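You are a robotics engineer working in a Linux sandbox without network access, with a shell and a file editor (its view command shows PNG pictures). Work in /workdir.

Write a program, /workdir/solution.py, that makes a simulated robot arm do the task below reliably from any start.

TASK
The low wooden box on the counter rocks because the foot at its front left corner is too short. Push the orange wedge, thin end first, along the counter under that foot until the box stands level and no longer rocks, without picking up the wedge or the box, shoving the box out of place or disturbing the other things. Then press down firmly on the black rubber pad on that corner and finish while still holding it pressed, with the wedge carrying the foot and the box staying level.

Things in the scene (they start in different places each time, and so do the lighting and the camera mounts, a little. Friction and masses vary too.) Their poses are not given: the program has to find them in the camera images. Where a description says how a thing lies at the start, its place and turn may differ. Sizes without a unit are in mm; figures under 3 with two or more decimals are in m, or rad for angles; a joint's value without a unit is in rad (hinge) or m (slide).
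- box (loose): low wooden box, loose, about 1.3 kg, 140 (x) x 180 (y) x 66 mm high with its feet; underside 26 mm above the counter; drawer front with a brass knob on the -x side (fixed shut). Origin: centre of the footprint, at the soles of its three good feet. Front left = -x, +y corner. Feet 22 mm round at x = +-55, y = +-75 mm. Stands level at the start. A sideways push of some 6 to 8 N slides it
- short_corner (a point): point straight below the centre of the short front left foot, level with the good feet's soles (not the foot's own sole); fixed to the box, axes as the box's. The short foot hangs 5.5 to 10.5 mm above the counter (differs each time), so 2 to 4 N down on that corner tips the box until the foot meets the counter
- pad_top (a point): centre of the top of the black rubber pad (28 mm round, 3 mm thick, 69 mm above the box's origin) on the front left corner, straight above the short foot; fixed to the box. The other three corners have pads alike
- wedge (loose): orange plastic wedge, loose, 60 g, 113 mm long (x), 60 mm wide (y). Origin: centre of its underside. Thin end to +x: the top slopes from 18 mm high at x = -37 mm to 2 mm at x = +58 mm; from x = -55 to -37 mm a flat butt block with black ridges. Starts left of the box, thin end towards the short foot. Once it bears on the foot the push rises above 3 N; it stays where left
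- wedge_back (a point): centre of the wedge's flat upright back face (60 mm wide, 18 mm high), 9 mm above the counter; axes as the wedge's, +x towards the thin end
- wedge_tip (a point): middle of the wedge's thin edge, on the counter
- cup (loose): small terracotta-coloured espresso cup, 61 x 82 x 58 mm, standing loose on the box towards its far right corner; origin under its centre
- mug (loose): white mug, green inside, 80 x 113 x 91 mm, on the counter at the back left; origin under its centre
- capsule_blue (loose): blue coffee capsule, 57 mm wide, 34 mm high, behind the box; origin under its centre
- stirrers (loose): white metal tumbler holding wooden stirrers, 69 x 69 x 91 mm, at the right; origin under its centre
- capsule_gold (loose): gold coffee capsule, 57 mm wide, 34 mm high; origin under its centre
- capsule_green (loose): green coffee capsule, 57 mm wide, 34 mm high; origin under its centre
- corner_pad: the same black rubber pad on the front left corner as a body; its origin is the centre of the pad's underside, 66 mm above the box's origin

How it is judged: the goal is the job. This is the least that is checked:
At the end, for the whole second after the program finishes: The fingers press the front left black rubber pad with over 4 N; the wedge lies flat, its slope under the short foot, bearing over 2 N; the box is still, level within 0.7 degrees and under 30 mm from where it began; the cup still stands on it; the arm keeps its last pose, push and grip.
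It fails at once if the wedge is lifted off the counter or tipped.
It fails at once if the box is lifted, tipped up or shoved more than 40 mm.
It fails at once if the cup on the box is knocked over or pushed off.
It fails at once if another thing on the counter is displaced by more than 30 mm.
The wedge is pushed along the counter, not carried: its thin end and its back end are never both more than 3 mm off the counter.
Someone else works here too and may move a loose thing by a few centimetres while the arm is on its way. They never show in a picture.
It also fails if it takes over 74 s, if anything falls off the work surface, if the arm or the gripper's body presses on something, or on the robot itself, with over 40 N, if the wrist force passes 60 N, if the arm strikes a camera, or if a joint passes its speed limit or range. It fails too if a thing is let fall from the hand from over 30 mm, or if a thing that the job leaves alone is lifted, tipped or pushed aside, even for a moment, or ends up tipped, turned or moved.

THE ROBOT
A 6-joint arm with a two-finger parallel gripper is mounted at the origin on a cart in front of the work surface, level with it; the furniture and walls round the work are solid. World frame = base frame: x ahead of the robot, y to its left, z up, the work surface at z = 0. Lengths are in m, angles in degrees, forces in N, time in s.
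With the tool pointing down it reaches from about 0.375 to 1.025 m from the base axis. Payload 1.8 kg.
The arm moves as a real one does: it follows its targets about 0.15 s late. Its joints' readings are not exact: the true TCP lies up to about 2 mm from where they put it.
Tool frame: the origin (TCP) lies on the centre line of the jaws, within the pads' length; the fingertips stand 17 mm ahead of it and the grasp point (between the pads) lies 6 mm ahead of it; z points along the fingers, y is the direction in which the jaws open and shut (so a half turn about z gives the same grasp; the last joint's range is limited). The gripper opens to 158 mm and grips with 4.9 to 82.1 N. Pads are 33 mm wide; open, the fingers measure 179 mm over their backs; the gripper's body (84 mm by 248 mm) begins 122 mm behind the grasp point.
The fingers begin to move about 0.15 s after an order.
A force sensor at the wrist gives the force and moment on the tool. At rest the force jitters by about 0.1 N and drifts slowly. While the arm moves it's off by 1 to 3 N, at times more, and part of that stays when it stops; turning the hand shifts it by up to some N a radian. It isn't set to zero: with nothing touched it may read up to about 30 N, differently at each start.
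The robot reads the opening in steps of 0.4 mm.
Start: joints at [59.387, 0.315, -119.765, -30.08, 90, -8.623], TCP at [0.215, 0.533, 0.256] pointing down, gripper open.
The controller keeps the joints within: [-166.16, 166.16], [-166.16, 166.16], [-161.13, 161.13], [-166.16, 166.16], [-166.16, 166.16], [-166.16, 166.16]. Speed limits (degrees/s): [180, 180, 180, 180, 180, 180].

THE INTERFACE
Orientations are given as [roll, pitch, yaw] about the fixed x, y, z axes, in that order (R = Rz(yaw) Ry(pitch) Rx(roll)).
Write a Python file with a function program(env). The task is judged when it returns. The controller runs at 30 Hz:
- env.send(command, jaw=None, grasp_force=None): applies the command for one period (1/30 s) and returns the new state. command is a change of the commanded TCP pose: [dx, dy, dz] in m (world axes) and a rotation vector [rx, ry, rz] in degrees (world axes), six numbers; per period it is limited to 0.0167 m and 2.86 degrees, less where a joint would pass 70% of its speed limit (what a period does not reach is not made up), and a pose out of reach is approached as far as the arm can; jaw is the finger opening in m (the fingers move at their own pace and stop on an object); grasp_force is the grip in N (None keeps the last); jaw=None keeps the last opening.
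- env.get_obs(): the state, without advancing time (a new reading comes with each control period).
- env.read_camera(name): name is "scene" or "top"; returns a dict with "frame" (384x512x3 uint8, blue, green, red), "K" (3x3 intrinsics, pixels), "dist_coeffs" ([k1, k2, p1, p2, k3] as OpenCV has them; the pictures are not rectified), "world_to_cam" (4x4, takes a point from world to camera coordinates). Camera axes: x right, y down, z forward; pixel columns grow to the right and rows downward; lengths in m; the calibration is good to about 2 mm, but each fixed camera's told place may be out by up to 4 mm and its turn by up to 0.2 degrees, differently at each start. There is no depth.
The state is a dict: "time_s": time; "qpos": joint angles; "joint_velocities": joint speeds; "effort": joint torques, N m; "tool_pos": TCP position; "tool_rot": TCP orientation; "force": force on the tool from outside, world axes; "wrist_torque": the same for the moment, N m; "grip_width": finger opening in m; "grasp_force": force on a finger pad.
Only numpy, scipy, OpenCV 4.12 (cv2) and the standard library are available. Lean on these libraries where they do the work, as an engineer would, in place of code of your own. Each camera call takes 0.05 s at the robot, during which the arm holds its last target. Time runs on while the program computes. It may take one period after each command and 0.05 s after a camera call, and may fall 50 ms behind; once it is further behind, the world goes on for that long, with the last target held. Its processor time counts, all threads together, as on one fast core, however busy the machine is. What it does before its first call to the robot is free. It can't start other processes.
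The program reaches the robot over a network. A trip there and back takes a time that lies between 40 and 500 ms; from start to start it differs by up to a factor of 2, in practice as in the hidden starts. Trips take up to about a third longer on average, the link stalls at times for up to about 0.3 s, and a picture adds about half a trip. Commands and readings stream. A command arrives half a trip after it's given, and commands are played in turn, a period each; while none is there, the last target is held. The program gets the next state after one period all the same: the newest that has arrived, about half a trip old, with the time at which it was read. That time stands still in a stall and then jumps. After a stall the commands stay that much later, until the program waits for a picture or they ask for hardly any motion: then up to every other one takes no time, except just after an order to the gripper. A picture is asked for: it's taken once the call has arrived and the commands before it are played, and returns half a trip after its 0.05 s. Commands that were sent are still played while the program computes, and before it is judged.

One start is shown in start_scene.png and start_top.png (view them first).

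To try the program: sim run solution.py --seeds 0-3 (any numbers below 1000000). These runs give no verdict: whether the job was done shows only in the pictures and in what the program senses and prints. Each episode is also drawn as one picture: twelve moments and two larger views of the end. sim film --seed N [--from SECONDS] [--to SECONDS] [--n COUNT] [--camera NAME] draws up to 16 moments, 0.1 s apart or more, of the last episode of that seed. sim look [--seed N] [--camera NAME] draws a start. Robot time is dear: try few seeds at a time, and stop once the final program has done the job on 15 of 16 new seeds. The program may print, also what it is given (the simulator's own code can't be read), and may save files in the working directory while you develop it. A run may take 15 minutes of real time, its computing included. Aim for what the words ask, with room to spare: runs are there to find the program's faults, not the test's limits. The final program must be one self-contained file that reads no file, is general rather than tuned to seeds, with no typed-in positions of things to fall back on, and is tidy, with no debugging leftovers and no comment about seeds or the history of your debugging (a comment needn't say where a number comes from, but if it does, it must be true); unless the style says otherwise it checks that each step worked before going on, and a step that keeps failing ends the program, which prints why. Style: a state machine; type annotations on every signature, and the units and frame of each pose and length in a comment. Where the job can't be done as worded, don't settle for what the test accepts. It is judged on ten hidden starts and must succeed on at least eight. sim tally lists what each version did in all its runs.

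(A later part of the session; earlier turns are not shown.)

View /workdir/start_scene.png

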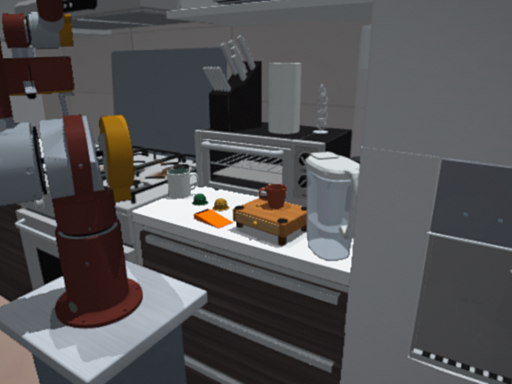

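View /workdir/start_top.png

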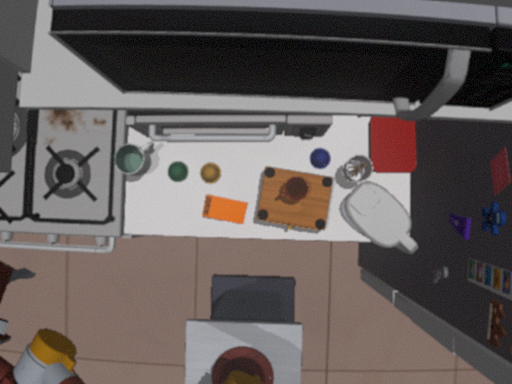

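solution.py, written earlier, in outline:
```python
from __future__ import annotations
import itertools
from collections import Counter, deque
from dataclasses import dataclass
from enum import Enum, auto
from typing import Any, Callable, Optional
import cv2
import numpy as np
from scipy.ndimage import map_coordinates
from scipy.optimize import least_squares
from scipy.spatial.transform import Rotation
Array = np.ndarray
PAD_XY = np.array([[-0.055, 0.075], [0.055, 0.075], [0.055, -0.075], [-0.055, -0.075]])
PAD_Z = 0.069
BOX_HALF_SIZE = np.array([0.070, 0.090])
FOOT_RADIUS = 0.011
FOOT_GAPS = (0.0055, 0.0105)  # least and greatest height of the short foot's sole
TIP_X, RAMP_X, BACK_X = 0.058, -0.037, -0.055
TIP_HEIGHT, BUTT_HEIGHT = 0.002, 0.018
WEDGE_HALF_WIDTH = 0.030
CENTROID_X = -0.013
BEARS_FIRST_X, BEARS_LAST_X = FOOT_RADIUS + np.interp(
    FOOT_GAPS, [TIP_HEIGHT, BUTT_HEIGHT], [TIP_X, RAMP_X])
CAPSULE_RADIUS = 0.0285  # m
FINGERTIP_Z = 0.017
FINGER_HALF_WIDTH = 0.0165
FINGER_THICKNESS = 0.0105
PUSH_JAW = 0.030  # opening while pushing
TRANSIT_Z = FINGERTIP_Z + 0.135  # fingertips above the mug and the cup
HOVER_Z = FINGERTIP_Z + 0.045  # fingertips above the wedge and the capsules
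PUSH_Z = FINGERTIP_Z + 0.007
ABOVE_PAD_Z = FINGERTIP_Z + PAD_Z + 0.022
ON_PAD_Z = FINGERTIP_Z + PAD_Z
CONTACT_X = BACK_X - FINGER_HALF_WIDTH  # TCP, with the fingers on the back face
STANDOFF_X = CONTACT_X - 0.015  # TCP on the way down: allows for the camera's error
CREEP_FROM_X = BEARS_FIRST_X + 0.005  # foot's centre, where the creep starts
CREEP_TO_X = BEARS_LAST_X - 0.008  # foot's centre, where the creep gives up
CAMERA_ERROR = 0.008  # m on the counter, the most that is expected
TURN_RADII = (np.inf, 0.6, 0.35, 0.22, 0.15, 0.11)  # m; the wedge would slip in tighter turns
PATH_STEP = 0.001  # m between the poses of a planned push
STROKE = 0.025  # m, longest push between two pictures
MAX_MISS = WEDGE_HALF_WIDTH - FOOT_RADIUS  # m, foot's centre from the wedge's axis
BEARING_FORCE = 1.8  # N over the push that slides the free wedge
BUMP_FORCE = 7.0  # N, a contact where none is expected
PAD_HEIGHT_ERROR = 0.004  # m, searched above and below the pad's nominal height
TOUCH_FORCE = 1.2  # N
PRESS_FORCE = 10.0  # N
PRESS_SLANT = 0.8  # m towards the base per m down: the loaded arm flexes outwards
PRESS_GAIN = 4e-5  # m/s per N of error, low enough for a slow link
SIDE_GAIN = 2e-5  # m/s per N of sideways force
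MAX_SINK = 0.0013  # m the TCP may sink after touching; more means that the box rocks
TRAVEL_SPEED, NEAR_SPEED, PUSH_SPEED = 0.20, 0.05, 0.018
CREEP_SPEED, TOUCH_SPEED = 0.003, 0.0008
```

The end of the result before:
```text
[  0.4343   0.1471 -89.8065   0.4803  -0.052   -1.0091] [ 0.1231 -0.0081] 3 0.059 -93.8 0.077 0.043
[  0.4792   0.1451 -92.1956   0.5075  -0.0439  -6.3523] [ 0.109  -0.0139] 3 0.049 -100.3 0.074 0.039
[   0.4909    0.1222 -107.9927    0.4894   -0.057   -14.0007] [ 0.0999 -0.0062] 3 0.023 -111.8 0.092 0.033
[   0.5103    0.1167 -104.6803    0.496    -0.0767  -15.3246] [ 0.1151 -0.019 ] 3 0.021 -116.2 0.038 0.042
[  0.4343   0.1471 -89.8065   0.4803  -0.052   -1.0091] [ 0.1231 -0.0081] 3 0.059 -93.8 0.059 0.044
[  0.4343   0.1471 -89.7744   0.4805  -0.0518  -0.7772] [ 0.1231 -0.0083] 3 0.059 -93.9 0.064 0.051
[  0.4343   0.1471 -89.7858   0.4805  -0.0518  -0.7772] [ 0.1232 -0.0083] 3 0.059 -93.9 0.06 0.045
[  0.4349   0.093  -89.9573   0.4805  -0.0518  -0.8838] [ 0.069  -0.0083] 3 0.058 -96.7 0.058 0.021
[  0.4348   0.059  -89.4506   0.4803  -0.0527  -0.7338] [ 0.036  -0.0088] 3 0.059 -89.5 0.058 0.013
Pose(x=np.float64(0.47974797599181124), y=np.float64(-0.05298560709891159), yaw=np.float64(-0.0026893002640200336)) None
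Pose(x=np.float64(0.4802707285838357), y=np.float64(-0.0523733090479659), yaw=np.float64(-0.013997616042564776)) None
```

```bash
cd /workdir; cat solution.py dev_tail.py > dev.py; sim run dev.py --seeds 2-4
```

```text
seed 2: ran (23.78 s)
  peaks (forces smoothed over 0.04 s; joint_speed as a share of its limit): {'wrist_N': 40.8, 'joint_speed': 0.29}
  printed:
      0.8 SURVEY   1 cam0.32 W 490.8 122.2 -107.9 B 488.9 -56.9 -14.3 foot [99.6 -6.3] hand [-303.9 -389.3] tw -176.0 clr 23
      5.7 APPROACH 1 cam0.33 W 491.0 122.1 -107.9 B 489.5 -57.1 -14.2 foot [99.6 -6. ] hand [-86.6  -0.2] tw 0.0 clr 23
    LOWER: the fingers met something on the way down; going on from RETREAT
      9.2 SURVEY   1 cam0.31 W 490.8 122.1 -107.7 B 489.2 -56.9 -14.1 foot [99.6 -6.6] hand [-196.8 -193.5] tw 0.2 clr 24
     12.7 APPROACH 1 cam0.33 W 490.8 122.0 -107.6 B 489.1 -56.7 -13.9 foot [99.6 -7.4] hand [-86.6   0.1] tw 0.2 clr 24
    LOWER: the fingers met something on the way down; going on from RETREAT
     16.2 SURVEY   1 cam0.29 W 490.9 122.1 -107.9 B 489.4 -56.9 -14.0 foot [99.7 -6.3] hand [-195.7 -193.5] tw -0.2 clr 23
     19.8 APPROACH 1 cam0.31 W 490.8 122.0 -107.6 B 489.3 -56.7 -14.0 foot [99.5 -7.1] hand [-86.6   0.5] tw 0.4 clr 24
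    APPROACH: the hand is not lined up behind the wedge; going on from APPROACH
     20.9 APPROACH 1 cam0.32 W 490.8 122.2 -107.5 B 489.4 -56.9 -14.1 foot [99.6 -6.9] hand [-86.3   0.3] tw 0.1 clr 24
    APPROACH: the hand is not lined up behind the wedge; going on from APPROACH
     22.1 APPROACH 1 cam0.31 W 490.7 121.9 -107.6 B 489.2 -56.7 -13.9 foot [99.4 -7.1] hand [-86.8  -0.2] tw -0.1 clr 24
    APPROACH: the hand is not lined up behind the wedge; going on from APPROACH
     23.4 APPROACH 1 cam0.31 W 490.8 121.9 -107.6 B 489.4 -56.8 -14.0 foot [99.4 -6.8] hand [-86.5  -0.1] tw -0.0 clr 24
    ABORT APPROACH the hand is not lined up behind the wedge
    /workdir/data/r206.pkl
seed 3: stopped at 15.07 s: the program stopped with an error, or used up its computing time (15.07 s)
  peaks (forces smoothed over 0.04 s; joint_speed as a share of its limit): {'wrist_N': 1.3, 'joint_speed': 0.29}
  printed:
    Traceback (most recent call last):
      File "/workdir/dev.py", line 697, in program
        job.run()
        ~~~~~~~^^
      File "/workdir/dev.py", line 463, in run
        self.state = handlers[self.state]()
                     ~~~~~~~~~~~~~~~~~~~~^^
      File "/workdir/dev.py", line 596, in creep
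        poses = self.push_poses(CREEP_TO_X, np.inf)
      File "/workdir/dev.py", line 510, in push_poses
        for pose in [path[0], *ahead[:round(max_length / PATH_STEP)]]]
                                      ~~~~~^^^^^^^^^^^^^^^^^^^^^^^^
    OverflowError: cannot convert float infinity to integer
      0.8 SURVEY   1 cam0.36 W 479.2 145.0 -92.3 B 507.5 -43.9 -6.4 foot [108.9 -13.8] hand [-375.4 -280.3] tw -160.3 clr 50
      5.5 APPROACH 1 cam0.35 W 479.3 145.4 -92.4 B 507.6 -43.9 -6.3 foot [109.4 -13.6] hand [-86.1  -0.2] tw -0.1 clr 50
      7.5 LOWER    1 cam0.32 W 479.3 145.4 -92.4 B 507.9 -43.6 -6.3 foot [109.  -13.1] hand [-86.5  -0.1] tw -0.1 clr 50
     10.7 STEER    1 cam0.36 W 477.2 122.6 -95.7 B 507.9 -43.6 -6.3 foot [86.8 -7. ] hand [-74.3  -0.3] tw 0.0 clr 49
     12.9 STEER    1 cam0.36 W 475.0 105.4 -97.4 B 507.6 -43.9 -6.3 foot [69.9 -4.9] hand [-73.7  -0.4] tw 0.0 clr 49
     15.0 STEER    1 cam0.36 W 472.2 89.4 -99.9 B 507.9 -43.9 -6.4 foot [53.6 -1.3] hand [-73.9  -0.6] tw 0.1 clr 50
    /workdir/data/r2504.pkl
seed 4: ran (4.55 s)
  peaks (forces smoothed over 0.04 s; joint_speed as a share of its limit): {'wrist_N': 0.27, 'joint_speed': 0.0}
  printed:
    SURVEY: cannot see both the wedge and the box; going on from SURVEY
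    SURVEY: cannot see both the wedge and the box; going on from SURVEY
    SURVEY: cannot see both the wedge and the box; going on from SURVEY
    ABORT SURVEY cannot see both the wedge and the box
    /workdir/data/r6242.pkl
seed 2 drawn, picture: /workdir/pics/film_8_2.png
seed 3 drawn, picture: /workdir/pics/film_8_3.png
seed 4 drawn, picture: /workdir/pics/film_8_4.png
3 run
```

View /workdir/pics/film_8_2.png

```bash
cd /workdir; cat > lg.py <<'E'
import pickle,sys,numpy as np
log,pics=pickle.load(open(sys.argv[1],'rb')); a,b,n=float(sys.argv[2]),float(sys.argv[3]),int(sys.argv[4])
np.set_printoptions(suppress=True,linewidth=200)
for o in [o for o in log if a<=o['time_s']<=b][::n]: print(o['tag'],round(o['time_s'],2),(o['cmd']*1000).round(1),(o['tool_pos']*1000).round(2),o['force'].round(2),o['wrist_torque'].round(2),round(o['grip_width'],4))
E
python3 lg.py data/r206.pkl 5 8 2; python3 lg.py data/r206.pkl 12 24 15
cat > v4.py <<'E'
import pickle
from solution import *
L=[]
for f,i in [('r206',1),('r206',3),('r206',5),('r6242',0),('r2504',2),('r2504',5)]:
    a=pickle.load(open(f'data/{f}.pkl','rb'))[1][i][0]
    L.append(cv2.resize(a['frame'][120:270,100:340],None,fx=3,fy=3,interpolation=cv2.INTER_CUBIC))
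cv2.imwrite('a.png',np.hstack([np.vstack(L[:3]),np.vstack(L[3:])]))
p=Picture(pickle.load(open('data/r6242.pkl','rb'))[1][0][0]); print(find_box(p), find_discs(p, p.mask((0, 0, 0), (180, 255, 58)), 0.014, PAD_Z))
E
python3 v4.py
```

View /workdir/a.png

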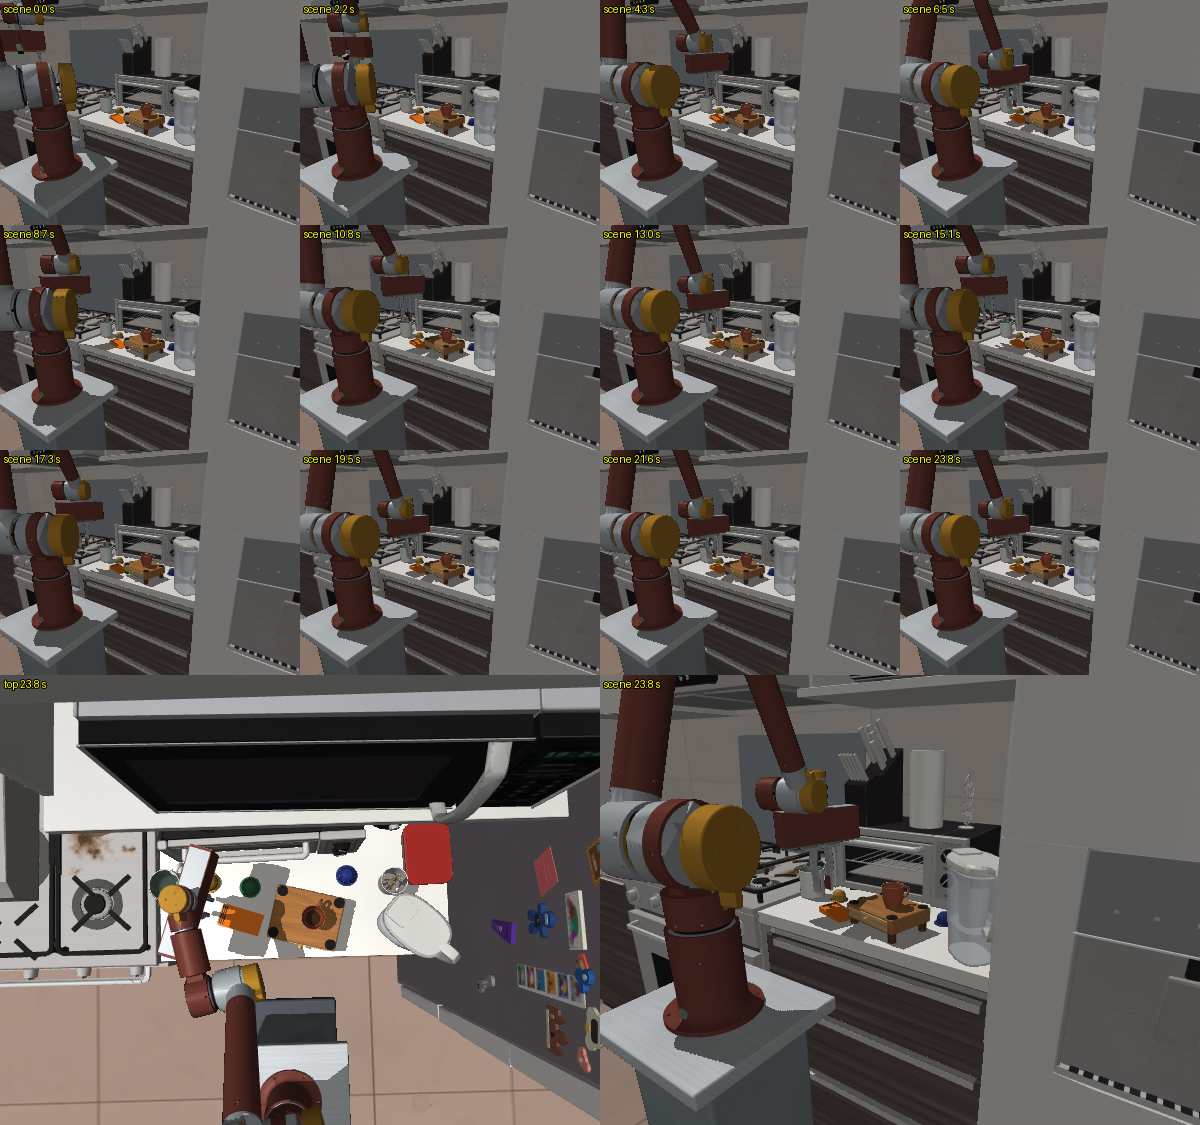

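```text
APPROACH 5.03 [517.5 204.5  62. ] [518.64 206.36  69.72] [-1.43 -1.53 -8.84] [-0.08 -0.12  0.04] 0.0298
APPROACH 5.1 [517.5 204.5  62. ] [518.59 206.33  67.57] [-0.52 -2.06 -8.79] [-0.09 -0.12  0.05] 0.0298
APPROACH 5.16 [517.5 204.5  62. ] [518.93 206.36  67.07] [-1.38 -2.15 -7.42] [-0.15 -0.13  0.  ] 0.0298
APPROACH 5.54 [517.5 204.5  62. ] [519.3  206.49  66.9 ] [-1.06 -1.54 -6.66] [-0.1  -0.22  0.05] 0.0298
APPROACH 5.62 [517.5 204.5  62. ] [519.32 206.47  66.87] [-1.   -1.52 -6.28] [-0.11 -0.26  0.05] 0.0298
APPROACH 5.69 [517.5 204.5  62. ] [519.32 206.47  66.86] [-1.   -1.41 -6.  ] [-0.12 -0.28  0.06] 0.0298
LOWER 5.75 [519.3 206.5  66.7] [519.33 206.46  66.84] [-1.04 -1.57 -5.77] [-0.13 -0.29  0.04] 0.0298
LOWER 5.82 [519.3 206.4  65.9] [519.33 206.45  66.83] [-1.08 -1.42 -5.58] [-0.13 -0.32  0.05] 0.0298
LOWER 5.88 [519.2 206.3  64.5] [519.33 206.44  66.82] [-1.04 -1.51 -5.33] [-0.15 -0.33  0.06] 0.0298
LOWER 5.95 [519.1 206.2  62.4] [519.34 206.45  66.81] [-1.26 -1.35 -5.23] [-0.14 -0.35  0.05] 0.0298
LOWER 6.02 [519.  206.1  59.7] [519.37 206.44  66.78] [-1.88 -1.36 -4.43] [-0.16 -0.3   0.02] 0.0298
LOWER 6.08 [518.9 206.   56.5] [519.59 206.36  66.66] [-3.37 -1.43 -1.69] [-0.29 -0.43 -0.02] 0.0298
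LOWER 6.15 [518.8 205.8  53.2] [520.3  206.29  66.42] [-3.94 -0.96  1.05] [-0.42 -0.61 -0.07] 0.0298
RETREAT 6.22 [518.7 205.7  52.1] [521.58 206.33  66.02] [-4.69 -1.75  3.66] [-0.6  -0.75 -0.13] 0.0298
RETREAT 6.28 [518.7 205.7  55.3] [523.41 206.46  65.49] [-6.24 -2.04  7.68] [-0.75 -0.97 -0.19] 0.0298
RETREAT 6.36 [518.7 205.7  61. ] [525.94 206.69  64.75] [-8.85 -0.75 14.22] [-1.01 -1.32 -0.28] 0.0298
RETREAT 6.41 [518.7 205.7  69.3] [527.72 206.82  64.2 ] [-10.57  -1.69  19.14] [-1.21 -1.57 -0.36] 0.0298
RETREAT 6.48 [518.7 205.7  80.1] [529.74 207.    63.68] [-9.77 -0.85 22.81] [-1.35 -1.97 -0.31] 0.0298
RETREAT 6.55 [518.7 205.7  93.1] [530.05 207.07  63.75] [-3.25 -0.97 17.45] [-1.03 -2.28 -0.02] 0.0298
RETREAT 6.62 [518.7 205.7 106.4] [529.16 207.04  64.24] [ 4.61 -0.23  8.17] [-0.44 -2.44  0.34] 0.0298
RETREAT 6.68 [518.7 205.7 119.7] [523.93 205.53  65.37] [ 1.55 -2.2   0.33] [-0.63 -1.47  0.12] 0.0298
RETREAT 6.75 [518.7 205.7 131.9] [516.55 205.24  67.62] [ 0.47 -0.42 -9.6 ] [-0.01 -0.08  0.02] 0.0298
RETREAT 6.83 [518.7 205.7 141.3] [511.43 204.06  75.52] [-0.72 -1.44 -9.67] [-0.08  0.02  0.03] 0.0298
RETREAT 6.89 [518.7 205.7 148. ] [512.72 204.26  88.56] [-0.44 -1.95 -6.33] [-0.05 -0.13  0.02] 0.0298
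RETREAT 6.95 [518.7 205.7 151.7] [513.79 204.63 100.52] [-0.28 -1.36 -6.97] [-0.05 -0.16  0.02] 0.0298
RETREAT 7.02 [518.3 206.2 152. ] [514.24 204.64 113.28] [-0.06 -1.41 -7.56] [-0.08 -0.15  0.01] 0.0298
RETREAT 7.08 [516.1 208.5 152. ] [514.58 204.84 124.63] [-0.92 -1.15 -6.44] [-0.06 -0.13  0.02] 0.0298
RETREAT 7.15 [512.2 212.7 152. ] [514.91 204.83 133.77] [ 0.55 -1.87 -6.07] [-0.1  -0.13  0.04] 0.0298
RETREAT 7.22 [506.6 218.7 152. ] [514.96 204.91 140.15] [-0.86 -1.4  -6.87] [-0.08 -0.12  0.04] 0.0298
RETREAT 7.28 [499.2 226.6 152. ] [515.03 204.89 143.62] [-0.8  -2.38 -6.3 ] [-0.06 -0.14  0.02] 0.0298
RETREAT 7.35 [490.3 236.1 152. ] [514.88 204.75 146.25] [-1.17 -1.63 -7.63] [-0.1  -0.16  0.02] 0.0298
RETREAT 7.42 [481.2 245.8 152. ] [513.69 206.13 147.8 ] [-0.4  -3.87 -8.44] [-0.24 -0.16  0.02] 0.0298
RETREAT 7.48 [472.1 255.5 152. ] [512.   211.67 150.55] [ 0.41 -2.57 -7.62] [-0.11 -0.19  0.02] 0.0298
RETREAT 7.55 [463.  265.3 152. ] [507.82 218.62 152.74] [ 1.54 -2.69 -6.04] [-0.17 -0.29  0.04] 0.0298
RETREAT 7.62 [453.8 275.  152. ] [498.91 227.25 152.1 ] [ 0.03 -2.82 -6.42] [-0.09 -0.15  0.04] 0.0298
RETREAT 7.69 [444.7 284.8 152. ] [487.69 237.9  151.21] [-1.01 -2.05 -8.69] [-0.1  -0.1   0.02] 0.0298
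RETREAT 7.74 [435.6 294.5 152. ] [480.63 245.3  151.12] [-0.93 -2.03 -8.72] [-0.08 -0.11  0.03] 0.0298
RETREAT 7.82 [426.5 304.2 152. ] [470.22 256.21 151.08] [-2.09 -2.05 -6.86] [-0.07 -0.11  0.03] 0.0298
RETREAT 7.88 [417.4 314.  152. ] [460.82 265.93 150.94] [-1.67 -3.14 -7.01] [-0.07 -0.11  0.04] 0.0298
RETREAT 7.95 [408.3 323.7 152. ] [451.49 275.57 150.8 ] [-2.   -2.24 -8.05] [-0.07 -0.12  0.01] 0.0298
APPROACH 12.0 [517.1 204.5  62. ] [516.61 204.29  70.24] [-1.1  -2.01 -7.4 ] [-0.07 -0.12  0.03] 0.0298
LOWER 12.82 [521.7 204.7  65.4] [521.67 204.67  65.59] [-4.28 -2.08  2.82] [-0.59 -0.76 -0.16] 0.0298
RETREAT 13.31 [520.1 204.6  55.8] [524.18 204.46  65.09] [-10.38  -0.16  20.46] [-1.18 -1.68 -0.28] 0.0298
RETREAT 13.81 [520.1 204.6 137.2] [511.84 203.81  69.81] [ -2.52  -1.9  -10.13] [-0.03  0.06  0.02] 0.0298
RETREAT 14.31 [500.6 225.5 152. ] [513.06 204.   141.88] [-0.28 -0.98 -7.73] [-0.06 -0.16  0.03] 0.0298
RETREAT 14.81 [432.4 298.2 152. ] [471.58 250.13 147.55] [-0.64 -1.6  -7.6 ] [-0.07 -0.13  0.03] 0.0298
RETREAT 15.31 [370.8 364.  152. ] [402.29 322.67 147.09] [-1.86 -2.   -6.32] [-0.07 -0.14  0.03] 0.0298
SURVEY 16.12 [367.1 367.9 152. ] [362.24 367.69 148.54] [-1.03 -1.59 -7.55] [-0.08 -0.14  0.04] 0.0298
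APPROACH 16.62 [386.4 346.9 152. ] [362.14 367.95 148.61] [-0.87 -1.49 -7.67] [-0.07 -0.13  0.01] 0.0298
APPROACH 17.12 [453.9 273.6 152. ] [393.45 333.   147.92] [-3.12  1.09 -8.1 ] [0.11 0.02 0.04] 0.0298
APPROACH 17.62 [514.4 207.9 152. ] [454.29 266.08 146.73] [-0.37 -2.09 -5.91] [-0.08 -0.12  0.04] 0.0298
APPROACH 18.12 [517.6 204.4 127.9] [509.76 206.57 147.3 ] [ 0.21 -2.07 -7.51] [-0.16 -0.21  0.04] 0.0298
APPROACH 18.62 [517.6 204.4  77.9] [512.53 204.62 118.46] [-1.69 -1.95 -7.88] [-0.09 -0.11  0.03] 0.0298
APPROACH 18.97 [517.6 204.4  62. ] [512.96 204.49  83.62] [-0.76 -1.06 -8.19] [-0.07 -0.16  0.04] 0.0298
APPROACH 19.91 [521.2 204.4  64.9] [522.   204.43  65.43] [-6.62 -1.81 11.67] [-0.94 -1.35 -0.24] 0.0298
APPROACH 20.43 [517.  204.4  62. ] [522.13 203.56  65.45] [-1.75 -1.01 15.12] [-0.97 -2.37  0.07] 0.0298
APPROACH 21.25 [517.4 204.6  62.4] [522.18 203.6   65.42] [-3.96 -0.5  18.06] [-1.05 -2.4  -0.  ] 0.0298
APPROACH 22.06 [516.8 204.7  62. ] [522.01 203.58  65.45] [ 3.76 -0.36 18.77] [-1.05 -3.46  0.36] 0.0298
APPROACH 22.55 [516.9 204.4  62. ] [521.84 203.6   65.56] [-0.01 -0.87 24.78] [-1.37 -3.58  0.14] 0.0298
APPROACH 23.36 [516.9 204.4  62. ] [522.1  203.71  65.34] [ 5.06  0.46 25.66] [-1.24 -4.34  0.51] 0.0298
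Pose(x=np.float64(0.474231563508593), y=np.float64(-0.08867980836655748), yaw=np.float64(-0.2571336728629335)) [[ 0.40169352 -0.14702526]
 [ 0.54618078 -0.02998662]
 [ 0.44054362 -0.00270034]
 [ 0.50850832 -0.17500702]]
```

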